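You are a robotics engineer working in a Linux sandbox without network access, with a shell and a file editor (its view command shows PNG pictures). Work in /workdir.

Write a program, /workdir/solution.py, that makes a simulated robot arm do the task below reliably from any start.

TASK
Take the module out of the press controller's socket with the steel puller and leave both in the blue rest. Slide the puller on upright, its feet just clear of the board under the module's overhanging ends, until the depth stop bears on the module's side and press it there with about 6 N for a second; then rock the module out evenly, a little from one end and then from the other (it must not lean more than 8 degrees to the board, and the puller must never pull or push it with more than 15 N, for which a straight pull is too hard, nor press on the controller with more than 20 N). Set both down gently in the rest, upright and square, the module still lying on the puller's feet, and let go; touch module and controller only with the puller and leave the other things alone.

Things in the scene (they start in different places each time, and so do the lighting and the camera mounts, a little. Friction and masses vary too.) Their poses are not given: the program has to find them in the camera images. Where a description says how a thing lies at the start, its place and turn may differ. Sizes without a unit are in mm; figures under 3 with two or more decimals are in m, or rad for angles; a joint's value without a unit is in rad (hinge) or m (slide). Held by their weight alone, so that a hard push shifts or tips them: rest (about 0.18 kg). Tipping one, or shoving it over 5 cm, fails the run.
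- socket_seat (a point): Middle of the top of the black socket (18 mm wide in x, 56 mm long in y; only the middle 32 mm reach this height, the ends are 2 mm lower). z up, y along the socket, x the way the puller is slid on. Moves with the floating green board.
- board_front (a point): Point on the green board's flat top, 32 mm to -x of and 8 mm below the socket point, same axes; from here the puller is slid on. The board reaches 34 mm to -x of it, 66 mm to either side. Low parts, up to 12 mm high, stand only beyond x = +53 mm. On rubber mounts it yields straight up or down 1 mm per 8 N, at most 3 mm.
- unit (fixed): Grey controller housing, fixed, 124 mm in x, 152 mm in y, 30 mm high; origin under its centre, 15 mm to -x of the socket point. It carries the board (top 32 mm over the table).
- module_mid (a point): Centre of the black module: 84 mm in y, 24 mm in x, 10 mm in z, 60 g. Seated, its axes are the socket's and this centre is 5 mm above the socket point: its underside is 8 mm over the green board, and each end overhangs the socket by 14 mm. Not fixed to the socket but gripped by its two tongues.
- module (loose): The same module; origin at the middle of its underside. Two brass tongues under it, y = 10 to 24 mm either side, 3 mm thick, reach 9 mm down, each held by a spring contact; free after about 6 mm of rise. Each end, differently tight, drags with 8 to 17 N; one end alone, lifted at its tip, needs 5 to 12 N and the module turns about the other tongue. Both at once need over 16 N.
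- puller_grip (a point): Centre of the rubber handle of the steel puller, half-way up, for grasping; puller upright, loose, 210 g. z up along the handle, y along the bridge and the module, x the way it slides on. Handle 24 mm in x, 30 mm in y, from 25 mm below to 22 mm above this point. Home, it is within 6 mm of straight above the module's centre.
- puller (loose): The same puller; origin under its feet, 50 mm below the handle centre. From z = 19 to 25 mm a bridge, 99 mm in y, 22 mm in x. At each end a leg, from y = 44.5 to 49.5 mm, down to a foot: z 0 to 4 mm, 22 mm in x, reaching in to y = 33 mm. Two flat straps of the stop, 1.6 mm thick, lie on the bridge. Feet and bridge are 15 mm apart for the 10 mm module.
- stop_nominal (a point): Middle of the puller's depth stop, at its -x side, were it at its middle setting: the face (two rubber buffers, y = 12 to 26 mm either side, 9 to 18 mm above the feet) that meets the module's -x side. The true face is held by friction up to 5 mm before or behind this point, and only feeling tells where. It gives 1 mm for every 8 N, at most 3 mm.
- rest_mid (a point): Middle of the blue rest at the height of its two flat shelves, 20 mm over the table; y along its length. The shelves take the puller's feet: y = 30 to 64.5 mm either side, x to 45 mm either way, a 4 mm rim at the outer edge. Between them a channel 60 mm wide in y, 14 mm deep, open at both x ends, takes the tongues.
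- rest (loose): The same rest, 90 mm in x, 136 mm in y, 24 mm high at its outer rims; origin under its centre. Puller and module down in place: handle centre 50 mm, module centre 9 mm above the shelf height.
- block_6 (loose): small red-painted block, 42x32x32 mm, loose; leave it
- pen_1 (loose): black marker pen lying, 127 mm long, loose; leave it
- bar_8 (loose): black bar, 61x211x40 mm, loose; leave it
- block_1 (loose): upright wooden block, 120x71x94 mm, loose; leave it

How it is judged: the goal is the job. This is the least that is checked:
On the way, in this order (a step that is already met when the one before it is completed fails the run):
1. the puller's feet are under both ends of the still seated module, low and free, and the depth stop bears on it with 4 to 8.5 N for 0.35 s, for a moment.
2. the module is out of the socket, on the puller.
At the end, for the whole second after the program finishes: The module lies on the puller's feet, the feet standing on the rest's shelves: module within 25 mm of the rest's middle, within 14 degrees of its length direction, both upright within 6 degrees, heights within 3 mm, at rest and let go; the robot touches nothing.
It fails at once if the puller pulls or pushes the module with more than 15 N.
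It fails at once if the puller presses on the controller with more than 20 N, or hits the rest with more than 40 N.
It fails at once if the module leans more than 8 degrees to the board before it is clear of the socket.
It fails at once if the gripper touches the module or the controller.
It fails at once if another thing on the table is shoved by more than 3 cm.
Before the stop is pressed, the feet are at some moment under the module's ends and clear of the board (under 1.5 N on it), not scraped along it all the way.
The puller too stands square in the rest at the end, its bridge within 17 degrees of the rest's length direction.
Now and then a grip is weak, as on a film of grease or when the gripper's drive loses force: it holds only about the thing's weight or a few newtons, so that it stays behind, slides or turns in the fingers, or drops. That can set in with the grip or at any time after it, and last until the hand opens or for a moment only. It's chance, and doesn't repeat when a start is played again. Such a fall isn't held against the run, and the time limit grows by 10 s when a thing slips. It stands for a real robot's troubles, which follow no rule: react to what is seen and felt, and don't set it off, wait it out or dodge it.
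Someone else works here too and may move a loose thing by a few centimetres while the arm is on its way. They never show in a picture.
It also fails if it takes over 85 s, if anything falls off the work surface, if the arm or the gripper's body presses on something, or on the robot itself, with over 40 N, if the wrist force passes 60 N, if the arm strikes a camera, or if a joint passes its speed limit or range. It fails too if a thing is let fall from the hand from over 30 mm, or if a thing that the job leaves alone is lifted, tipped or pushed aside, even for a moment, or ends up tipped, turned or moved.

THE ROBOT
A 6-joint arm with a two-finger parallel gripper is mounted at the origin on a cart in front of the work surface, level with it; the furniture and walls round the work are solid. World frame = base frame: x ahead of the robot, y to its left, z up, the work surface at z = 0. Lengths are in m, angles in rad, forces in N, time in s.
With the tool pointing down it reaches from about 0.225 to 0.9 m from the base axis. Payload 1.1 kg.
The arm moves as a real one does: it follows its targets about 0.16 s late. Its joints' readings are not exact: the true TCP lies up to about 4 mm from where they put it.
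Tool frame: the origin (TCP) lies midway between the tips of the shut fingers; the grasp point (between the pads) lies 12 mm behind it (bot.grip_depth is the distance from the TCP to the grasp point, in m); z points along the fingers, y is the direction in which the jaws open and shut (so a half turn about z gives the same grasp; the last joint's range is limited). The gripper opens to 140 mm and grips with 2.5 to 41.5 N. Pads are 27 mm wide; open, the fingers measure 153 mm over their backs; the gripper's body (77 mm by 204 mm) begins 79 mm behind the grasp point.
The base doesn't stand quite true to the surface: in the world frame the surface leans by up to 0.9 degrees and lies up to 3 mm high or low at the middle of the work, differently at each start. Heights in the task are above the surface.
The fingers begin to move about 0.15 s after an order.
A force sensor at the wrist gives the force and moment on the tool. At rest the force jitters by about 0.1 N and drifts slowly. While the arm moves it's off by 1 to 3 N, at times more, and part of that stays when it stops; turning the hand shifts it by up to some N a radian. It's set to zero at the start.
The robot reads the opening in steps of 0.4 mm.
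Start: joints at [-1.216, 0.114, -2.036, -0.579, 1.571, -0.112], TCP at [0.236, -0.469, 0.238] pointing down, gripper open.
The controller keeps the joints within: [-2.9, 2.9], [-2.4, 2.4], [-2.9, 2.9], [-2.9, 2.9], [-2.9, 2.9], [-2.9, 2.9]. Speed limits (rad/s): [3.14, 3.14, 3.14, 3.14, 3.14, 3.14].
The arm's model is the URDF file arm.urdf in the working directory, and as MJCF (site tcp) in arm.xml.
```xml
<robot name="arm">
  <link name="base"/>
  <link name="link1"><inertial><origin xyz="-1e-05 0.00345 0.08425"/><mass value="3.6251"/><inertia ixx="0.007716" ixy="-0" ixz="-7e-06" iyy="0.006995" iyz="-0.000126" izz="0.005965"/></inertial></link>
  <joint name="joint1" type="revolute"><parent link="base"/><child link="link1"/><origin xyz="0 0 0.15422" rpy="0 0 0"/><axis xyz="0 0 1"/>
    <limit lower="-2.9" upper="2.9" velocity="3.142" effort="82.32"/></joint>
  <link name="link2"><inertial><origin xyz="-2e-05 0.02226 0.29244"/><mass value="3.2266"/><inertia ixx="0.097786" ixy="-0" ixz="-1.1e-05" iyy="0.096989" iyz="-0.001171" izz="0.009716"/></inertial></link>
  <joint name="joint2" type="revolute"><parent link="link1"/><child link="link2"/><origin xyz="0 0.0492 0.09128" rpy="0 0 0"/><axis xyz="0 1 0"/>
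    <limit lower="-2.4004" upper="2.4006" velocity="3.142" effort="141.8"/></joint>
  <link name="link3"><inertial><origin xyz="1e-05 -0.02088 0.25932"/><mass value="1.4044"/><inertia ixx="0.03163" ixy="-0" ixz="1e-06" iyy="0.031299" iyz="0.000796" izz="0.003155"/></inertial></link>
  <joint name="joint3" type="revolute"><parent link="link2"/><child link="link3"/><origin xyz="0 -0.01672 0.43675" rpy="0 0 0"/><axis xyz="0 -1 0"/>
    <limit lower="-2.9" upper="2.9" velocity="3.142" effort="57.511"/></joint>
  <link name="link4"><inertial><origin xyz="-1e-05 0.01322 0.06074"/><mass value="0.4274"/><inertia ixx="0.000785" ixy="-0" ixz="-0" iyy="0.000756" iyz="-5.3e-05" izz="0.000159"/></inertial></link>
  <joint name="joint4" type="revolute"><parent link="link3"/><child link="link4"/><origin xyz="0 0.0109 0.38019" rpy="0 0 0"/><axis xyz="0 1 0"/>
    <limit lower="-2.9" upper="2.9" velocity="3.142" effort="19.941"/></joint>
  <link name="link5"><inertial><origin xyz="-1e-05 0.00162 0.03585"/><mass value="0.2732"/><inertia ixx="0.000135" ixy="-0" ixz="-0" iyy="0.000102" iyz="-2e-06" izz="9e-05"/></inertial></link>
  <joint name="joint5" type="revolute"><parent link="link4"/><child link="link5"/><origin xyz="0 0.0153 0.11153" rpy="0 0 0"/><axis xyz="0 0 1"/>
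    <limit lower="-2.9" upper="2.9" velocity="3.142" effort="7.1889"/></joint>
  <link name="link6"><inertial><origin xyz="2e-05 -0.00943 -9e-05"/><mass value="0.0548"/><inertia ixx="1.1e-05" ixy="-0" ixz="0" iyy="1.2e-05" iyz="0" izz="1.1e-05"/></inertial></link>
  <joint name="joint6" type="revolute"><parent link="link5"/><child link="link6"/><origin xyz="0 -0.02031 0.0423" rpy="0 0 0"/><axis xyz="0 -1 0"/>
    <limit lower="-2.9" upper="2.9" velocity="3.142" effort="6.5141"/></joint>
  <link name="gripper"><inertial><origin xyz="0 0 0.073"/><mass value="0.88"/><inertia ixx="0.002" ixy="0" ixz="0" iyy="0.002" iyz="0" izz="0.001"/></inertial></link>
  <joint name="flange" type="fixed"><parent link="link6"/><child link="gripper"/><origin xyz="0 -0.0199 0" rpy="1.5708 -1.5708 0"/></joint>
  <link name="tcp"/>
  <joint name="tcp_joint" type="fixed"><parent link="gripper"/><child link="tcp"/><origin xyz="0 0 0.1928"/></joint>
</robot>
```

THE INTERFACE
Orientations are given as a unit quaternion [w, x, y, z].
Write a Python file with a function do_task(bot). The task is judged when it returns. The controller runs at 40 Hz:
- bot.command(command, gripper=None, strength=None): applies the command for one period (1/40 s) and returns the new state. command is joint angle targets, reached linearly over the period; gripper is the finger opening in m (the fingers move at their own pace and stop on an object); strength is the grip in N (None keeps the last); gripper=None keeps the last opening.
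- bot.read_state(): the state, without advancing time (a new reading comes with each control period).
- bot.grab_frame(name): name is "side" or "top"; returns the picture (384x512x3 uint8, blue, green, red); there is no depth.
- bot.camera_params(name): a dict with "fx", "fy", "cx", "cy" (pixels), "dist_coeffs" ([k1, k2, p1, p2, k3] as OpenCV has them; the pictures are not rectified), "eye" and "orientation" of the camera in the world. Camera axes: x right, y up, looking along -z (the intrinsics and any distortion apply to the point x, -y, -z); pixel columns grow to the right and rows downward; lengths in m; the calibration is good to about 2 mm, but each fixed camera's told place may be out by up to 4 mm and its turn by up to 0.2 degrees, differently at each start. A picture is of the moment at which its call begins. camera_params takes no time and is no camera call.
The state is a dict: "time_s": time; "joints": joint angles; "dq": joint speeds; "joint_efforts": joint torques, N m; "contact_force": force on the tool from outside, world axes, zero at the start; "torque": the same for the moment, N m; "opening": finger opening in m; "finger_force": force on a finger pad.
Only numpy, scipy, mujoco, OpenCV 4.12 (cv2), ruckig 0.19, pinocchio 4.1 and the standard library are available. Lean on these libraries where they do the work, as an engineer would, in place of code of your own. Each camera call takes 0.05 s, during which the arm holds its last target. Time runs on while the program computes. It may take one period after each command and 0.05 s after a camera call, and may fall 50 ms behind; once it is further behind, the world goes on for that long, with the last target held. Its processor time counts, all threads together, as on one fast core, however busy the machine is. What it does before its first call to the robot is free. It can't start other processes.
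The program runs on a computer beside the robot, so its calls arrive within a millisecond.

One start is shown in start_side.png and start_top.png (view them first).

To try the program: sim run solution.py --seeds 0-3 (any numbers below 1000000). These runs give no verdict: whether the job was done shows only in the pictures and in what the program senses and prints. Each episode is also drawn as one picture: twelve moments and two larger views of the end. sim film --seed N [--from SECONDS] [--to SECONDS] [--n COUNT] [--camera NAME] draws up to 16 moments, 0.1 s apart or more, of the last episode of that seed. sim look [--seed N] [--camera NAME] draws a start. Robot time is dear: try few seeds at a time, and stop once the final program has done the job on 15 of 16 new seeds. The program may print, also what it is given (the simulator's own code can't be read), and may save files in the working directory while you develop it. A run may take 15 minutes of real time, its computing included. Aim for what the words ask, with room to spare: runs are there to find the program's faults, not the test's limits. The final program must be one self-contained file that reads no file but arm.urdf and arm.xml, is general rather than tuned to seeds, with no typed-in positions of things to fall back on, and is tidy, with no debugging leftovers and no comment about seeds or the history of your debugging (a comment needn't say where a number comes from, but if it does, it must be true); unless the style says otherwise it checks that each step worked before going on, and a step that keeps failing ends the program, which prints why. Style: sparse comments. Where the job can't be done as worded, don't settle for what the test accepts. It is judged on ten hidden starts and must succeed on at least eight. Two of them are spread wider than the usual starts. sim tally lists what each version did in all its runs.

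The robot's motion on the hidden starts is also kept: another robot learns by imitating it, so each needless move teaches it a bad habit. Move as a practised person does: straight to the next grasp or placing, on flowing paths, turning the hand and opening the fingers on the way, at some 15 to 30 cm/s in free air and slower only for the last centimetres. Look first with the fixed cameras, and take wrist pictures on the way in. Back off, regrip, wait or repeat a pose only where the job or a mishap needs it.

View /workdir/start_side.png

View /workdir/start_top.png

```bash
cd /workdir; ls -la; cat arm.xml; sim --help; sim run --help; nproc
```

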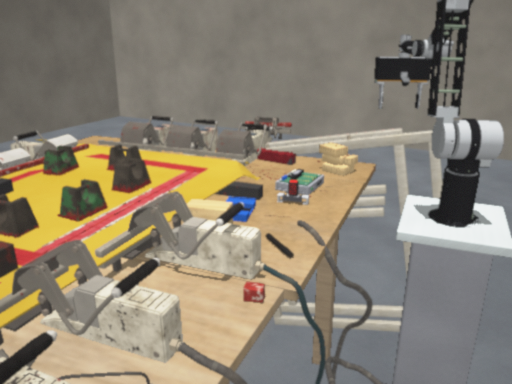

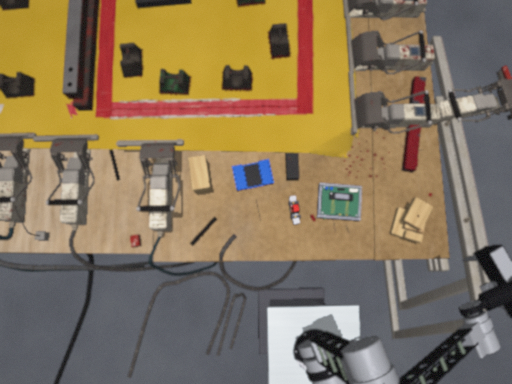

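```text
total 568
drwxr-xr-x  3 agent agent   4096 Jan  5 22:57 .
drwxr-xr-x 23 root  root    4096 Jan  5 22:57 ..
-rw-r--r--  1 agent agent   3032 Jan  1  1970 arm.urdf
-rw-r--r--  1 agent agent   2071 Jan  1  1970 arm.xml
drwxr-xr-x  2 agent agent   4096 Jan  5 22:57 pics
-rw-r--r--  1 agent agent 259450 Jan  1  1970 start_side.png
-rw-r--r--  1 agent agent 296210 Jan  1  1970 start_top.png
<mujoco model="arm">
  <compiler angle="radian" eulerseq="XYZ"/>
  <worldbody>
    <body name="link1" pos="0 0 0.15422" euler="0 0 0">
      <joint name="joint1" axis="0 0 1" range="-2.9 2.9" armature="1.65"/>
      <inertial pos="-1e-05 0.00345 0.08425" mass="3.6251" fullinertia="0.007716 0.006995 0.005965 -0 -7e-06 -0.000126"/>
      <body name="link2" pos="0 0.0492 0.09128" euler="0 0 0">
        <joint name="joint2" axis="0 1 0" range="-2.4004 2.4006" armature="4.02"/>
        <inertial pos="-2e-05 0.02226 0.29244" mass="3.2266" fullinertia="0.097786 0.096989 0.009716 -0 -1.1e-05 -0.001171"/>
        <body name="link3" pos="0 -0.01672 0.43675" euler="0 0 0">
          <joint name="joint3" axis="0 -1 0" range="-2.9 2.9" armature="0.883"/>
          <inertial pos="1e-05 -0.02088 0.25932" mass="1.4044" fullinertia="0.03163 0.031299 0.003155 -0 1e-06 0.000796"/>
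          <body name="link4" pos="0 0.0109 0.38019" euler="0 0 0">
            <joint name="joint4" axis="0 1 0" range="-2.9 2.9" armature="0.167"/>
            <inertial pos="-1e-05 0.01322 0.06074" mass="0.4274" fullinertia="0.000785 0.000756 0.000159 -0 -0 -5.3e-05"/>
            <body name="link5" pos="0 0.0153 0.11153" euler="0 0 0">
              <joint name="joint5" axis="0 0 1" range="-2.9 2.9" armature="0.0232"/>
              <inertial pos="-1e-05 0.00162 0.03585" mass="0.2732" fullinertia="0.000135 0.000102 9e-05 -0 -0 -2e-06"/>
              <body name="link6" pos="0 -0.02031 0.0423" euler="0 0 0">
                <joint name="joint6" axis="0 -1 0" range="-2.9 2.9" armature="0.0136"/>
                <inertial pos="2e-05 -0.00943 -9e-05" mass="0.0548" fullinertia="1.1e-05 1.2e-05 1.1e-05 -0 0 0"/>
                <body name="gripper" pos="0 -0.0199 0" euler="1.5708 -1.5708 0">
                  <inertial pos="0 0 0.073" mass="0.88" diaginertia="0.002 0.002 0.001"/>
                  <site name="tcp" pos="0 0 0.1928"/>
                </body>
              </body>
            </body>
          </body>
        </body>
      </body>
    </body>
  </worldbody>
</mujoco>usage: sim [-h] {run,look,film,tally} ...

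positional arguments:
  {run,look,film,tally}

options:
  -h, --help            show this help message and exit
usage: sim run [-h] [--seeds SEEDS] [--film] program

positional arguments:
  program

options:
  -h, --help     show this help message and exit
  --seeds SEEDS
  --film
4
```

```bash
cd /workdir; sim look --help; sim film --help; mkdir -p data; cat > grab.py <<'E'
import numpy as np, pickle, time, os
def do_task(bot):
    d={}
    for n in ('top','side'):
        d[n]=[bot.grab_frame(n) for _ in range(4)]
        d[n+'_p']=bot.camera_params(n)
        print(n,d[n+'_p'])
    d['s']=bot.read_state(); print(d['s'], bot.grip_depth)
    k=len(os.listdir('data'))
    pickle.dump(d,open('data/g_%.5f.pkl'%d['top_p']['eye'][0],'wb'))
E
time sim run grab.py --seeds 0-7; ls data pics
```

```text
usage: sim look [-h] [--seed SEED] [--camera CAMERA]

options:
  -h, --help       show this help message and exit
  --seed SEED
  --camera CAMERA
usage: sim film [-h] [--seed SEED] [--from START] [--to STOP] [--n N]
                [--camera CAMERA]

options:
  -h, --help       show this help message and exit
  --seed SEED
  --from START
  --to STOP
  --n N
  --camera CAMERA
seed 0: ran (1.7 s)
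  peaks (forces smoothed over 0.04 s; joint_speed as a share of its limit): {'wrist_N': 0.02, 'joint_speed': 0.0}
  printed:
    top {'fx': 428.09827631511223, 'fy': 428.09827631511223, 'cx': 253.4873403384919, 'cy': 190.40829124885434, 'dist_coeffs': array([-0.07277745,  0.        ,  0.        ,  0.        ,  0.        ]), 'eye': array([0.32021828, 0.2103315 , 1.51988224]), 'orientation': array([ 0.70632547,  0.05591248, -0.05133822, -0.70380574])}
    side {'fx': 454.8513216344057, 'fy': 454.8513216344057, 'cx': 261.70456027344244, 'cy': 193.79812992862546, 'dist_coeffs': array([-0.06282695,  0.        ,  0.        ,  0.        ,  0.        ]), 'eye': array([0.03662664, 1.34517041, 0.52690612]), 'orientation': array([-0.15547345, -0.11895724,  0.559047  ,  0.80569451])}
    {'time_s': 0.4, 'joints': array([-1.2159931 ,  0.11380225, -2.03699707, -0.57775649,  1.57080441,
           -0.11200283]), 'dq': array([-0.0001548 ,  0.00027848,  0.00021461,  0.00010889, -0.00025578,
            0.00105221]), 'joint_efforts': array([-4.69636263e-02, -1.45905736e+01,  1.03234934e+01, -2.15984752e+00,
           -1.44429109e-02, -8.01189861e-03]), 'contact_force': array([0.08853798, 0.10699423, 0.07934239]), 'torque': array([-0.00501257,  0.00355889, -0.00165995]), 'finger_force': 0.0, 'opening': 0.139515} 0.0115
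seed 1: ran (1.7 s)
  peaks (forces smoothed over 0.04 s; joint_speed as a share of its limit): {'wrist_N': 0.01, 'joint_speed': 0.0}
  printed:
    top {'fx': 428.09827631511223, 'fy': 428.09827631511223, 'cx': 253.4873403384919, 'cy': 190.40829124885434, 'dist_coeffs': array([-0.07277745,  0.        ,  0.        ,  0.        ,  0.        ]), 'eye': array([0.34089499, 0.2128196 , 1.51652965]), 'orientation': array([-0.69919666, -0.03921207,  0.04387119,  0.71250387])}
    side {'fx': 454.8513216344057, 'fy': 454.8513216344057, 'cx': 261.70456027344244, 'cy': 193.79812992862546, 'dist_coeffs': array([-0.06282695,  0.        ,  0.        ,  0.        ,  0.        ]), 'eye': array([0.06072902, 1.35517273, 0.54235829]), 'orientation': array([-0.15593721, -0.10412884,  0.55420335,  0.81098669])}
    {'time_s': 0.4, 'joints': array([-1.21600853,  0.11447305, -2.03570462, -0.57774978,  1.5707937 ,
           -0.11199863]), 'dq': array([ 5.47571946e-04,  7.03164026e-04,  3.84599245e-04, -2.68268868e-04,
            2.58433493e-04, -1.05230225e-05]), 'joint_efforts': array([ 1.45712036e-01, -1.27501011e+01,  1.12165029e+01, -2.16376346e+00,
            7.51715486e-03, -1.52381688e-03]), 'contact_force': array([ 0.21108766,  0.03212851, -0.0540375 ]), 'torque': array([ 0.0024177 , -0.0010489 ,  0.00090455]), 'finger_force': 0.0, 'opening': 0.139515} 0.0115
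seed 2: ran (1.7 s)
  peaks (forces smoothed over 0.04 s; joint_speed as a share of its limit): {'wrist_N': 0.01, 'joint_speed': 0.0}
  printed:
    top {'fx': 428.09827631511223, 'fy': 428.09827631511223, 'cx': 253.4873403384919, 'cy': 190.40829124885434, 'dist_coeffs': array([-0.07277745,  0.        ,  0.        ,  0.        ,  0.        ]), 'eye': array([0.30252616, 0.18897731, 1.53951125]), 'orientation': array([-0.69440554, -0.05824164,  0.04780741,  0.71562792])}
    side {'fx': 454.8513216344057, 'fy': 454.8513216344057, 'cx': 261.70456027344244, 'cy': 193.79812992862546, 'dist_coeffs': array([-0.06282695,  0.        ,  0.        ,  0.        ,  0.        ]), 'eye': array([0.05712809, 1.34285475, 0.54227208]), 'orientation': array([-0.15492158, -0.12378342,  0.55225645,  0.80974674])}
    {'time_s': 0.4, 'joints': array([-1.21599566,  0.11379894, -2.0357064 , -0.5777483 ,  1.5708132 ,
           -0.11200263]), 'dq': array([ 8.90446715e-05, -3.12371261e-04,  1.62204485e-03,  3.73697003e-05,
            5.26514914e-04, -2.46344657e-05]), 'joint_efforts': array([-1.04019203e-01, -1.45796285e+01,  1.12521254e+01, -2.16614212e+00,
           -9.43419938e-03, -1.97181548e-03]), 'contact_force': array([ 0.18841986, -0.12467012,  0.07640415]), 'torque': array([-0.00138524,  0.00052879, -0.00348708]), 'finger_force': 0.0, 'opening': 0.139515} 0.0115
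seed 3: ran (1.7 s)
  peaks (forces smoothed over 0.04 s; joint_speed as a share of its limit): {'wrist_N': 0.03, 'joint_speed': 0.0}
  printed:
    top {'fx': 428.09827631511223, 'fy': 428.09827631511223, 'cx': 253.4873403384919, 'cy': 190.40829124885434, 'dist_coeffs': array([-0.07277745,  0.        ,  0.        ,  0.        ,  0.        ]), 'eye': array([0.29924091, 0.19783377, 1.53043167]), 'orientation': array([-0.70045092, -0.05639754,  0.05049907,  0.70967434])}
    side {'fx': 454.8513216344057, 'fy': 454.8513216344057, 'cx': 261.70456027344244, 'cy': 193.79812992862546, 'dist_coeffs': array([-0.06282695,  0.        ,  0.        ,  0.        ,  0.        ]), 'eye': array([0.02832581, 1.34282482, 0.52369696]), 'orientation': array([-0.17757698, -0.11541561,  0.55563633,  0.8039987 ])}
    {'time_s': 0.4, 'joints': array([-1.21599112,  0.11447976, -2.03570707, -0.57775131,  1.57080926,
           -0.11199379]), 'dq': array([-0.00053016,  0.00044265,  0.00033121,  0.00018543, -0.00101214,
            0.00067209]), 'joint_efforts': array([-1.98803286e-01, -1.28324652e+01,  1.11832290e+01, -2.15357104e+00,
           -1.52607726e-02,  1.16736025e-02]), 'contact_force': array([-0.0583901 , -0.14696876,  0.0361728 ]), 'torque': array([-0.00357683,  0.00622985,  0.00352895]), 'finger_force': 0.0, 'opening': 0.139515} 0.0115
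seed 4: ran (1.7 s)
  peaks (forces smoothed over 0.04 s; joint_speed as a share of its limit): {'wrist_N': 0.02, 'joint_speed': 0.0}
  printed:
    top {'fx': 428.09827631511223, 'fy': 428.09827631511223, 'cx': 253.4873403384919, 'cy': 190.40829124885434, 'dist_coeffs': array([-0.07277745,  0.        ,  0.        ,  0.        ,  0.        ]), 'eye': array([0.3371898 , 0.2140771 , 1.51638157]), 'orientation': array([-0.69428533, -0.04811366,  0.05419964,  0.71604145])}
    side {'fx': 454.8513216344057, 'fy': 454.8513216344057, 'cx': 261.70456027344244, 'cy': 193.79812992862546, 'dist_coeffs': array([-0.06282695,  0.        ,  0.        ,  0.        ,  0.        ]), 'eye': array([0.04789978, 1.35811969, 0.54226349]), 'orientation': array([-0.17805947, -0.1040968 ,  0.56248791,  0.80066599])}
    {'time_s': 0.4, 'joints': array([-1.21600809,  0.11447502, -2.03570792, -0.57775438,  1.57079972,
           -0.11200013]), 'dq': array([-0.00023212, -0.00055418, -0.00071527, -0.00120751,  0.00015486,
            0.00035939]), 'joint_efforts': array([ 1.12058924e-01, -1.27969283e+01,  1.11860526e+01, -2.15277388e+00,
            6.77309847e-03, -5.57211957e-03]), 'contact_force': array([ 0.03529522, -0.07834363,  0.0999582 ]), 'torque': array([ 0.00471639, -0.0024876 , -0.00380702]), 'finger_force': 0.0, 'opening': 0.139515} 0.0115
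seed 5: ran (1.7 s)
  peaks (forces smoothed over 0.04 s; joint_speed as a share of its limit): {'wrist_N': 0.02, 'joint_speed': 0.0}
  printed:
    top {'fx': 428.09827631511223, 'fy': 428.09827631511223, 'cx': 253.4873403384919, 'cy': 190.40829124885434, 'dist_coeffs': array([-0.07277745,  0.        ,  0.        ,  0.        ,  0.        ]), 'eye': array([0.29807538, 0.19076064, 1.54019802]), 'orientation': array([-0.69804872, -0.05954747,  0.05198929,  0.71167351])}
    side {'fx': 454.8513216344057, 'fy': 454.8513216344057, 'cx': 261.70456027344244, 'cy': 193.79812992862546, 'dist_coeffs': array([-0.06282695,  0.        ,  0.        ,  0.        ,  0.        ]), 'eye': array([0.06622171, 1.3379128 , 0.53619919]), 'orientation': array([-0.1498229 , -0.11644626,  0.54938648,  0.81373698])}
    {'time_s': 0.4, 'joints': array([-1.21599375,  0.11379713, -2.03699927, -0.57775348,  1.57080863,
           -0.11200582]), 'dq': array([-4.46082356e-04,  9.02167557e-05, -3.02822379e-04,  4.48017839e-04,
           -2.30617335e-04, -8.20315717e-04]), 'joint_efforts': array([-9.95926836e-02, -1.45160076e+01,  1.03583170e+01, -2.16709238e+00,
           -8.31942108e-03, -6.33817273e-03]), 'contact_force': array([ 0.10242565,  0.01042254, -0.02031836]), 'torque': array([-0.0013147 , -0.00533194, -0.00356221]), 'finger_force': 0.0, 'opening': 0.139515} 0.0115
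seed 6: ran (1.7 s)
  peaks (forces smoothed over 0.04 s; joint_speed as a share of its limit): {'wrist_N': 0.02, 'joint_speed': 0.0}
  printed:
    top {'fx': 428.09827631511223, 'fy': 428.09827631511223, 'cx': 253.4873403384919, 'cy': 190.40829124885434, 'dist_coeffs': array([-0.07277745,  0.        ,  0.        ,  0.        ,  0.        ]), 'eye': array([0.32280454, 0.18737072, 1.54522931]), 'orientation': array([ 0.71343401,  0.04952671, -0.04525047, -0.6975037 ])}
    side {'fx': 454.8513216344057, 'fy': 454.8513216344057, 'cx': 261.70456027344244, 'cy': 193.79812992862546, 'dist_coeffs': array([-0.06282695,  0.        ,  0.        ,  0.        ,  0.        ]), 'eye': array([0.045972  , 1.34117476, 0.54781753]), 'orientation': array([-0.17113164, -0.11023418,  0.54942788,  0.81036498])}
    {'time_s': 0.4, 'joints': array([-1.21600684,  0.11447276, -2.03570625, -0.57775389,  1.570799  ,
           -0.11200563]), 'dq': array([-2.18422768e-04, -2.60518400e-04, -7.29415832e-04,  7.14576670e-04,
            2.88237780e-05,  1.06472810e-04]), 'joint_efforts': array([ 1.03127060e-01, -1.27075344e+01,  1.12276987e+01, -2.17040088e+00,
            1.69003495e-03, -3.00783065e-03]), 'contact_force': array([0.19583727, 0.04093692, 0.0426675 ]), 'torque': array([-0.00795657,  0.0065197 ,  0.0007556 ]), 'finger_force': 0.0, 'opening': 0.139515} 0.0115
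seed 7: ran (1.7 s)
  peaks (forces smoothed over 0.04 s; joint_speed as a share of its limit): {'wrist_N': 0.01, 'joint_speed': 0.0}
  printed:
    top {'fx': 428.09827631511223, 'fy': 428.09827631511223, 'cx': 253.4873403384919, 'cy': 190.40829124885434, 'dist_coeffs': array([-0.07277745,  0.        ,  0.        ,  0.        ,  0.        ]), 'eye': array([0.31328041, 0.20316047, 1.51034366]), 'orientation': array([-0.69966261, -0.04649269,  0.0542676 ,  0.71089077])}
    side {'fx': 454.8513216344057, 'fy': 454.8513216344057, 'cx': 261.70456027344244, 'cy': 193.79812992862546, 'dist_coeffs': array([-0.06282695,  0.        ,  0.        ,  0.        ,  0.        ]), 'eye': array([0.03516741, 1.3231403 , 0.5191684 ]), 'orientation': array([-0.17236374, -0.11469771,  0.56102091,  0.8014928 ])}
    {'time_s': 0.4, 'joints': array([-1.21598668,  0.11446336, -2.03699369, -0.57775887,  1.5708096 ,
           -0.11199877]), 'dq': array([ 1.76040582e-04,  6.30619410e-04,  1.21324348e-04,  1.83627062e-05,
           -2.97056965e-04, -1.32681562e-04]), 'joint_efforts': array([-1.66709914e-01, -1.26541237e+01,  1.03244318e+01, -2.15932579e+00,
           -1.17827334e-02,  8.61482140e-03]), 'contact_force': array([ 0.14346409, -0.09859922, -0.1685961 ]), 'torque': array([ 0.00104559, -0.0029248 , -0.00679617]), 'finger_force': 0.0, 'opening': 0.139515} 0.0115
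8 run
data:
g_0.29808.pkl
g_0.29924.pkl
g_0.30253.pkl
g_0.31328.pkl
g_0.32022.pkl
g_0.32280.pkl
g_0.33719.pkl
g_0.34089.pkl

pics:

real	0m19.630s
user	0m0.025s
sys	0m0.007s
```

```bash
cd /workdir; i=0; for k in 0.32022 0.34089 0.30253 0.29924 0.33719 0.29808 0.32280 0.31328; do mv data/g_$k.pkl data/s$i.pkl; i=$((i+1)); done
cat > vis.py <<'E'
import numpy as np, cv2, pickle
from scipy.spatial.transform import Rotation as Rot
def proj(p,P):
    q=p['orientation'];R=Rot.from_quat([*q[1:],q[0]]).as_matrix()
    c=(P-p['eye'])@R
    x=c[...,0]/-c[...,2];y=c[...,1]/c[...,2]
    k=1+p['dist_coeffs'][0]*(x*x+y*y)
    return np.stack([p['fx']*x*k+p['cx'],p['fy']*y*k+p['cy']],-1)
def load(i): return pickle.load(open(f'data/s{i}.pkl','rb'))
if __name__=='__main__':
  for n,(w,h) in (('top',(200,120)),('side',(170,90))):
    ims=[]
    for i in range(8):
        d=load(i);im=np.mean(d[n],0).astype(np.uint8)
        print(np.std(np.array(d[n],float),0,ddof=1).mean())
        u,v=proj(d[n+'_p'],np.array([.55,.08,0.02])).astype(int)
        ims.append(cv2.resize(im[v-h//2:v+h//2,u-w//2:u+w//2],None,fx=4.5,fy=4.5,interpolation=cv2.INTER_CUBIC))
    cv2.imwrite(f'pics/{n}.png',np.vstack([np.hstack(ims[j:j+2]) for j in range(0,8,2)]))
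E
python3 vis.py
```

View /workdir/pics/top.png

View /workdir/pics/side.png

```text
1.4329736469292518
1.484607169618501
1.4380283921699737
1.4460696177331573
1.4624422766912986
1.4776024728217303
1.519098147628668
1.555172685004624
0.710346717214983
0.7012243359398621
0.6994680394190094
0.7337753709515865
0.7174345131045583
0.7045704075821686
0.7334945920330608
0.6782786579177842
```

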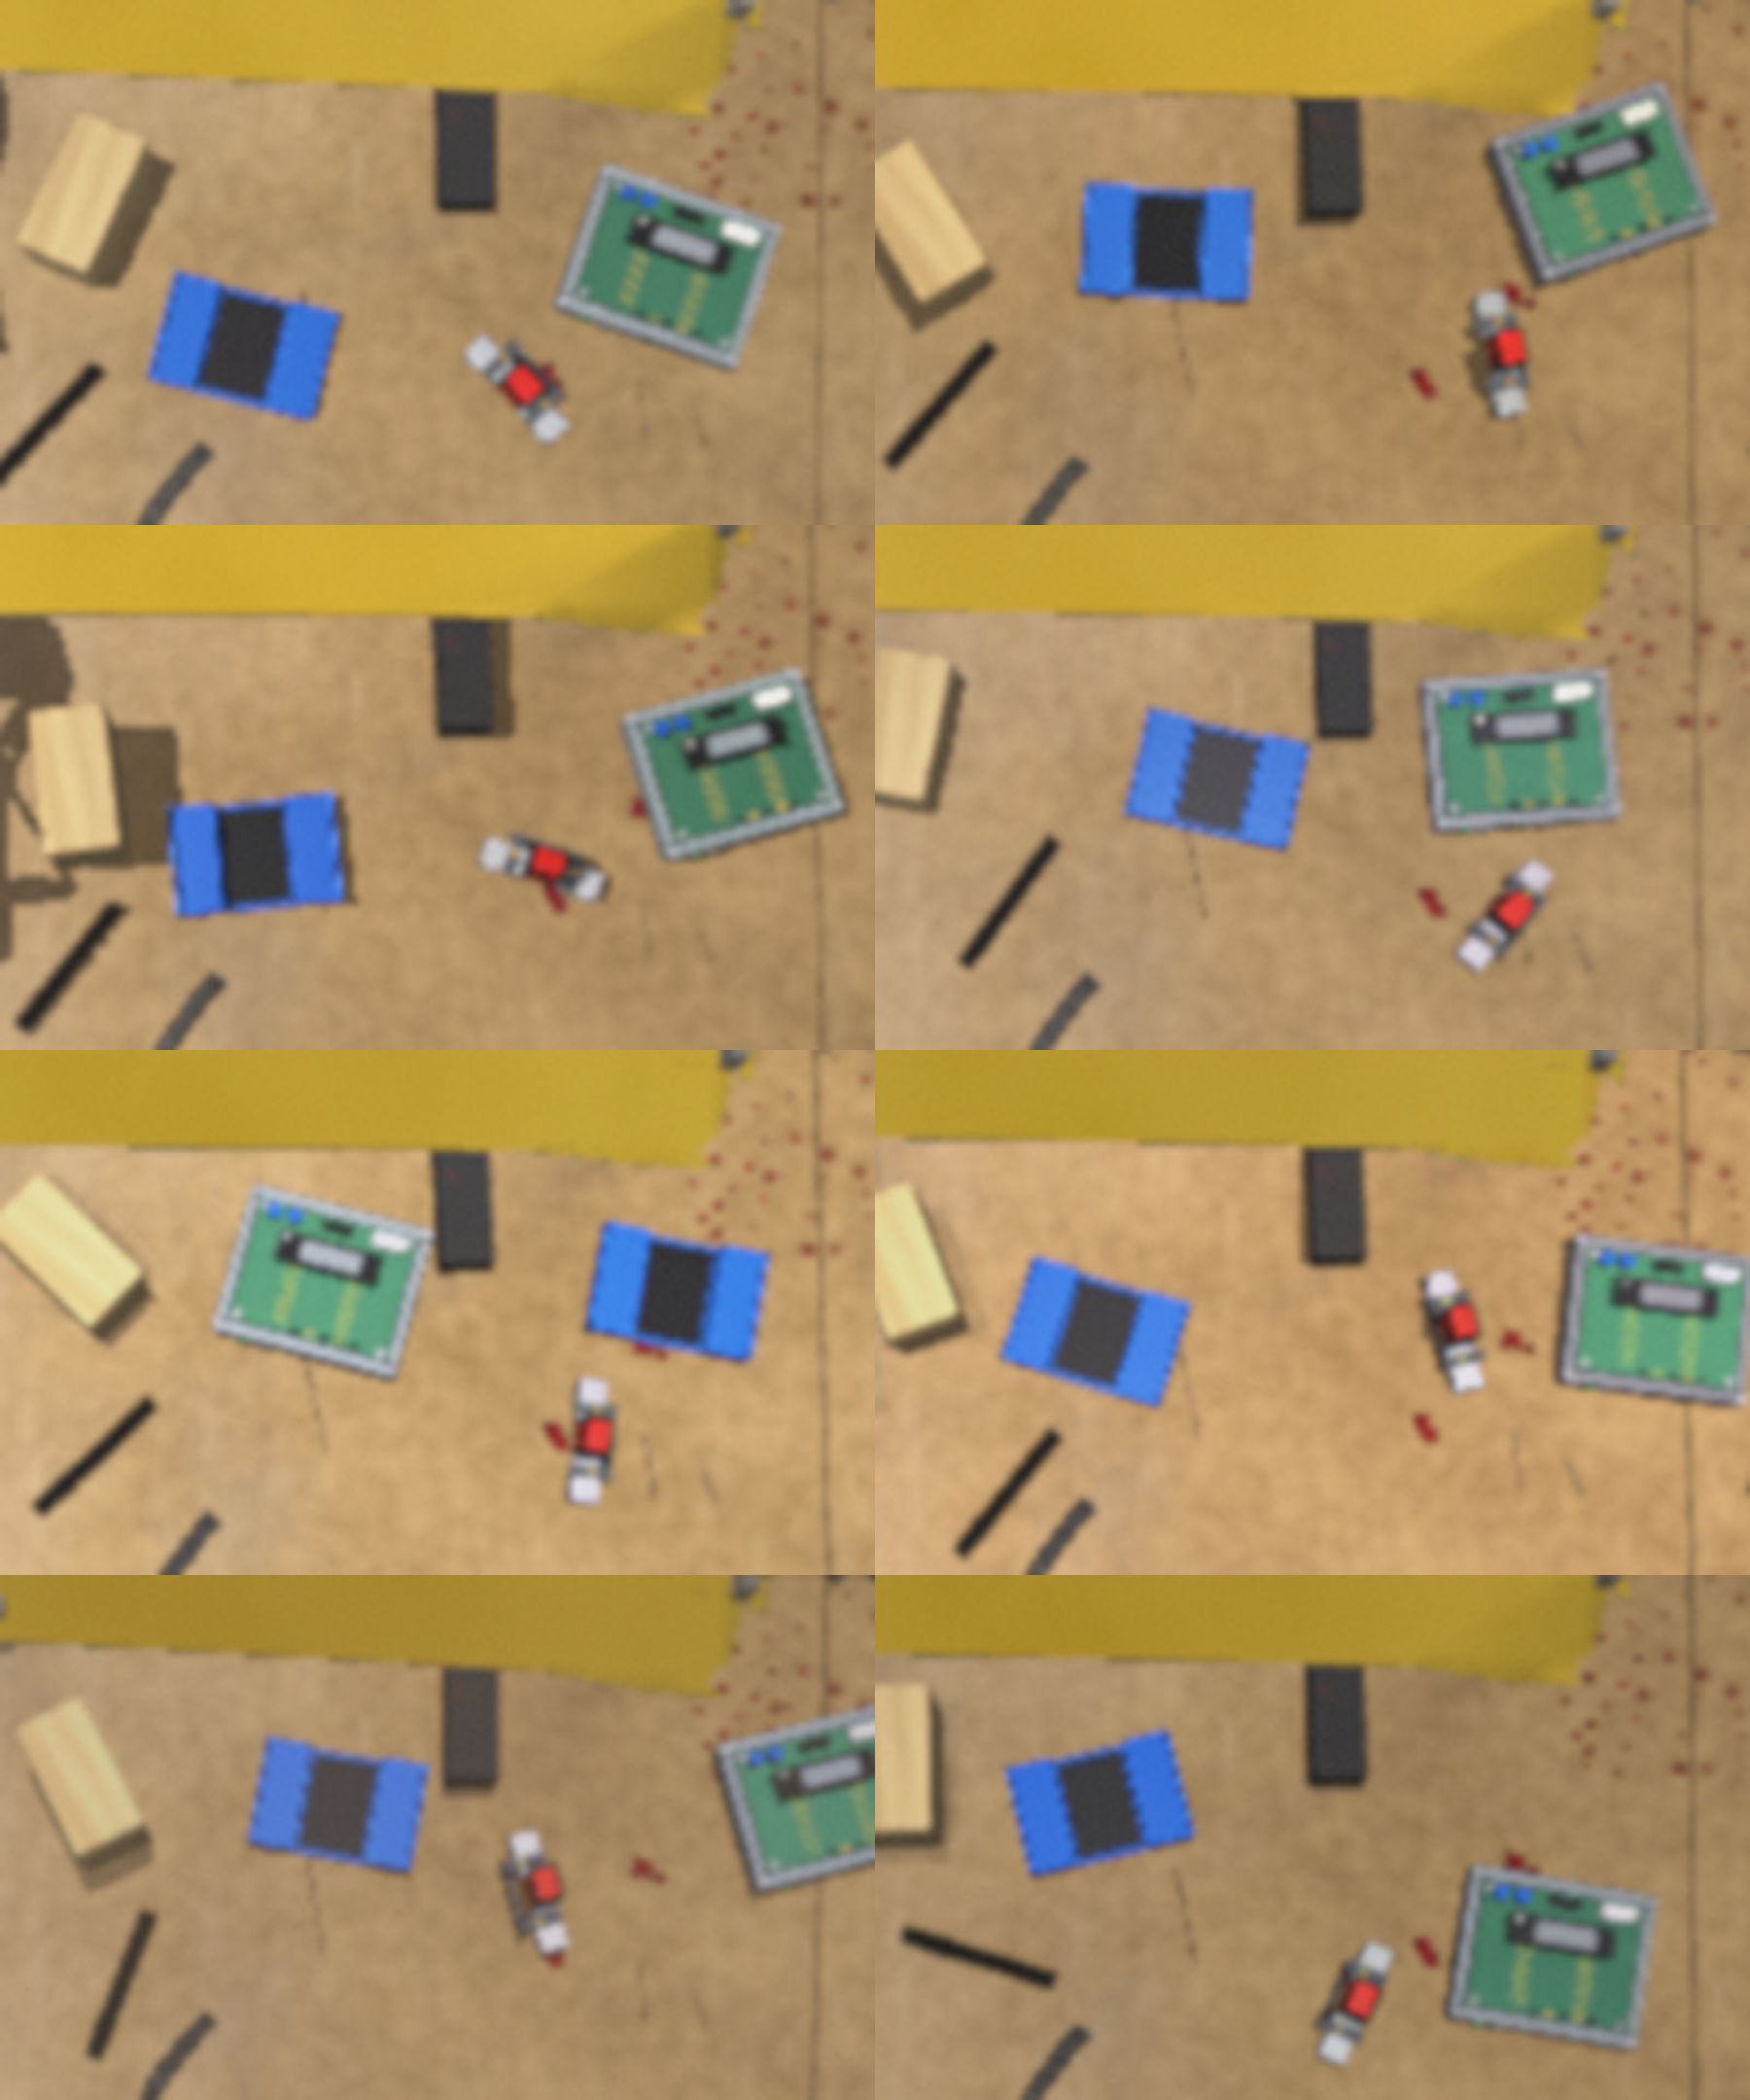

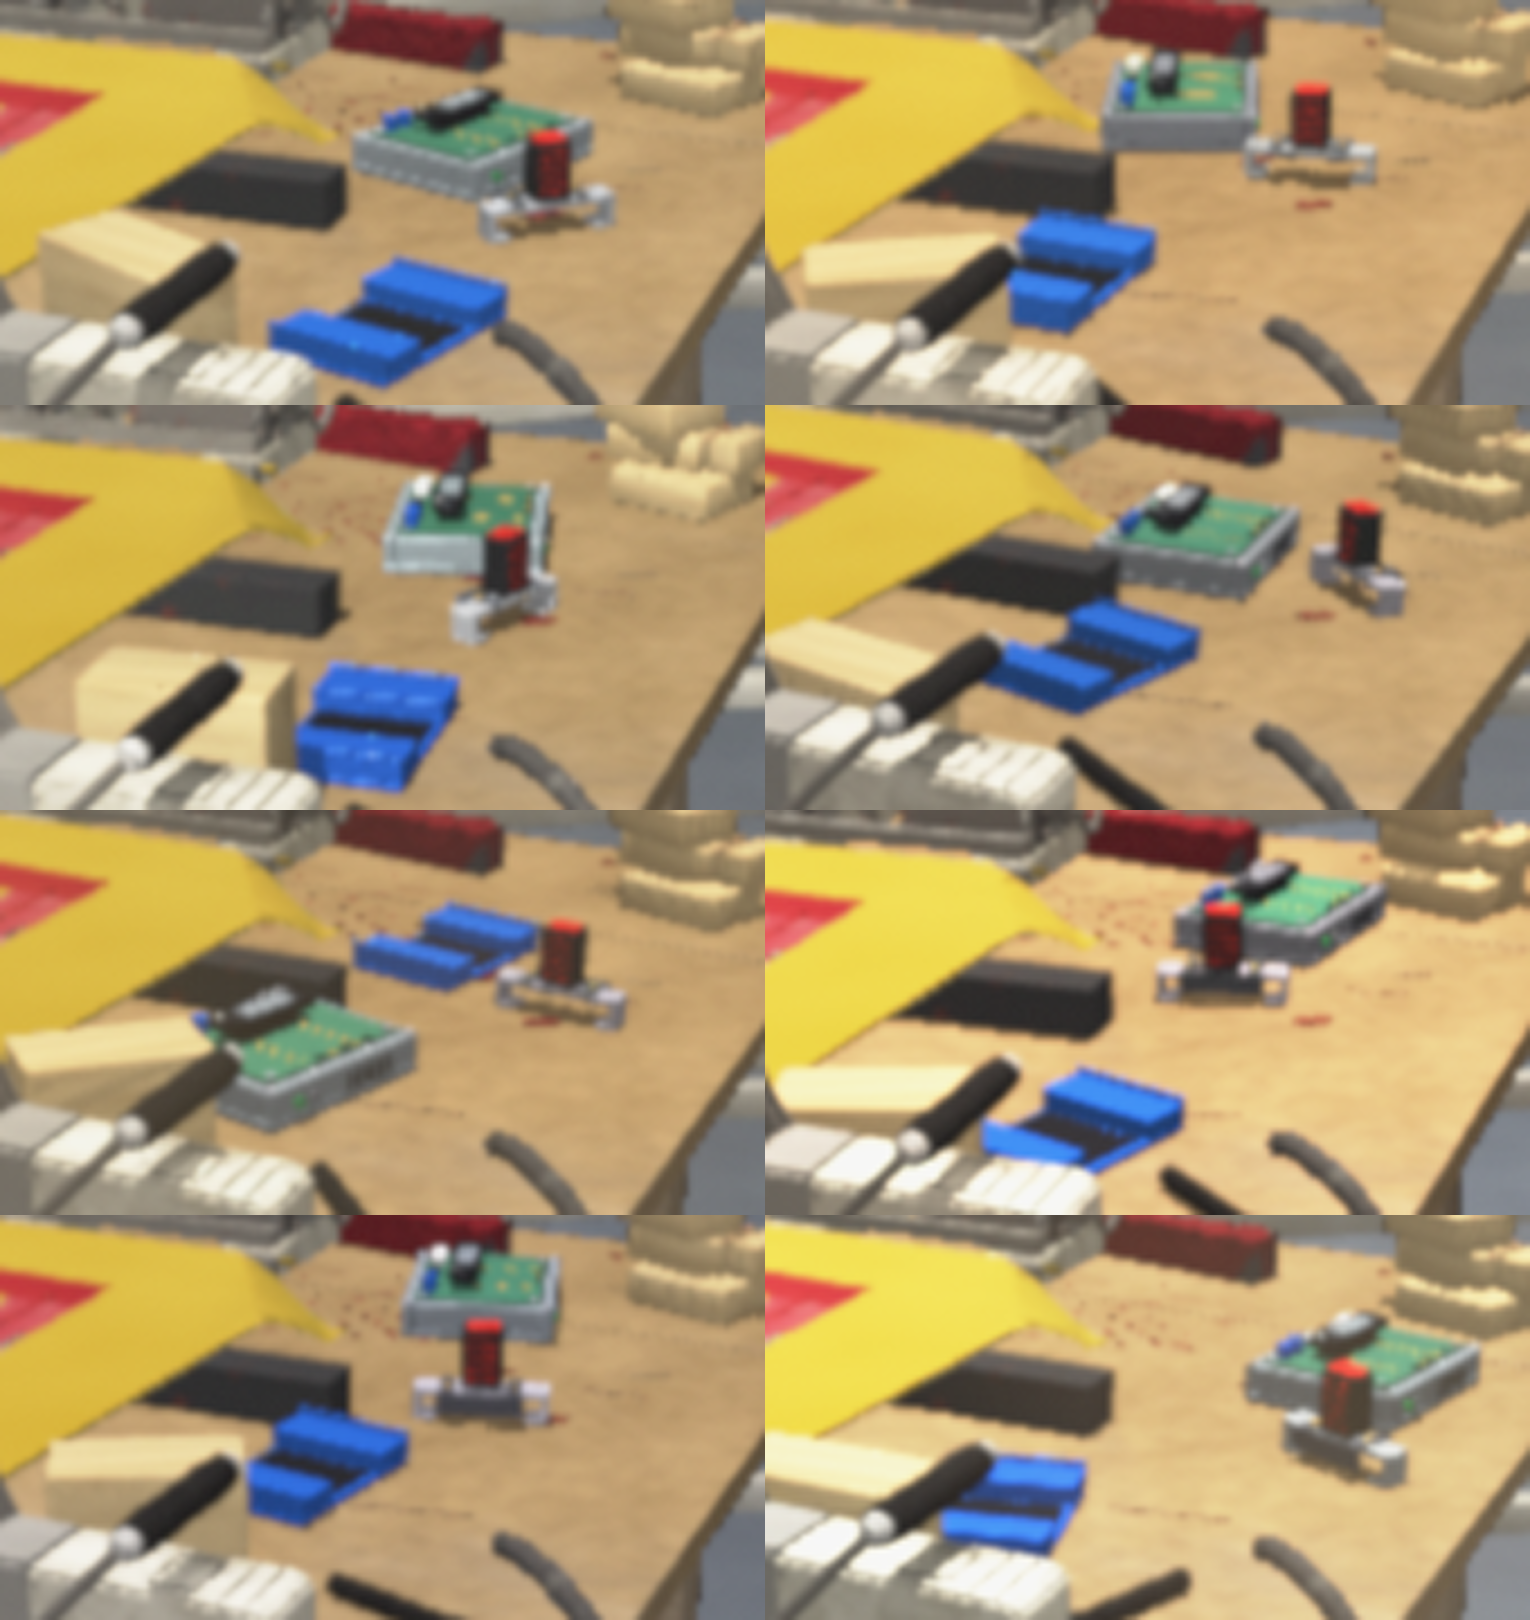

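```bash
cd /workdir; cat > vis2.py <<'E'
from vis import *
def back(p,uv,z):
    q=p['orientation'];R=Rot.from_quat([*q[1:],q[0]]).as_matrix()
    K=np.array([[p['fx'],0,p['cx']],[0,p['fy'],p['cy']],[0,0,1]])
    x,y=cv2.undistortPoints(np.array([[uv]],float),K,p['dist_coeffs'])[0,0]
    d=R@[x,-y,-1];return p['eye']+d*(z-p['eye'][2])/d[2]
ims=[];us=[]
for i in range(8):
    d=load(i);t=np.mean(d['top'],0);s=np.mean(d['side'],0)
    r=cv2.GaussianBlur(t[...,2]-1.5*t[...,1],(0,0),1.5);r[:165]=0;r[:,:200]=0;r[:,390:]=0
    v,u=np.unravel_index(r.argmax(),r.shape);P=back(d['top_p'],(u,v),.072);print(P,t[v,u])
    P[2]=.035
    row=[]
    for im,p in((t,d['top_p']),(s,d['side_p'])):
        u,v=proj(p,P).astype(int);row.append(cv2.resize(im[v-22:v+22,u-22:u+22].astype(np.uint8),None,fx=10,fy=10,interpolation=cv2.INTER_CUBIC))
    ims.append(np.hstack(row))
    g=cv2.GaussianBlur(t[...,1]-t[...,2],(0,0),8);g[:140]=-99;v,u=np.unravel_index(g.argmax(),g.shape);print('  unit',back(d['top_p'],(u,v),.032))
    us.append(cv2.resize(t[v-30:v+30,u-30:u+30].astype(np.uint8),None,fx=8,fy=8,interpolation=cv2.INTER_CUBIC))
cv2.imwrite('pics/p.png',np.vstack([np.hstack(ims[j:j+2]) for j in range(0,8,2)]))
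cv2.imwrite('pics/u.png',np.vstack([np.hstack(us[j:j+4]) for j in range(0,8,4)]))
E
python3 vis2.py; sim look --seed 5; sim look --seed 5 --camera x
```

View /workdir/pics/p.png

View /workdir/pics/u.png

```text
[0.4510952  0.02132869 0.072     ] [ 54.25  57.   227.25]
  unit [ 0.54314454 -0.09119347  0.032     ]
[ 0.47704109 -0.06482339  0.072     ] [ 49.5   56.75 230.75]
  unit [ 0.60018748 -0.14510352  0.032     ]
[0.48141577 0.0032192  0.072     ] [ 44.5  49.5 217. ]
  unit [ 0.55019461 -0.14469385  0.032     ]
[ 0.44653044 -0.06960802  0.072     ] [ 61.75  65.   228.  ]
  unit [ 0.56853459 -0.0781878   0.032     ]
[ 0.44612744 -0.03081265  0.072     ] [ 65.   69.5 231. ]
  unit [0.5722594  0.18493388 0.032     ]
[ 0.532124   -0.03376123  0.072     ] [ 63.25  69.25 228.5 ]
  unit [ 0.52814599 -0.1936493   0.032     ]
[0.50979397 0.00216923 0.072     ] [ 68.    77.5  213.25]
  unit [ 0.57776815 -0.22620339  0.032     ]
[0.42032464 0.05073293 0.072     ] [ 64.25  70.5  220.  ]
  unit [ 0.44527324 -0.0938015   0.032     ]
picture: /workdir/pics/look_1.png
refused: cameras: side, top
```

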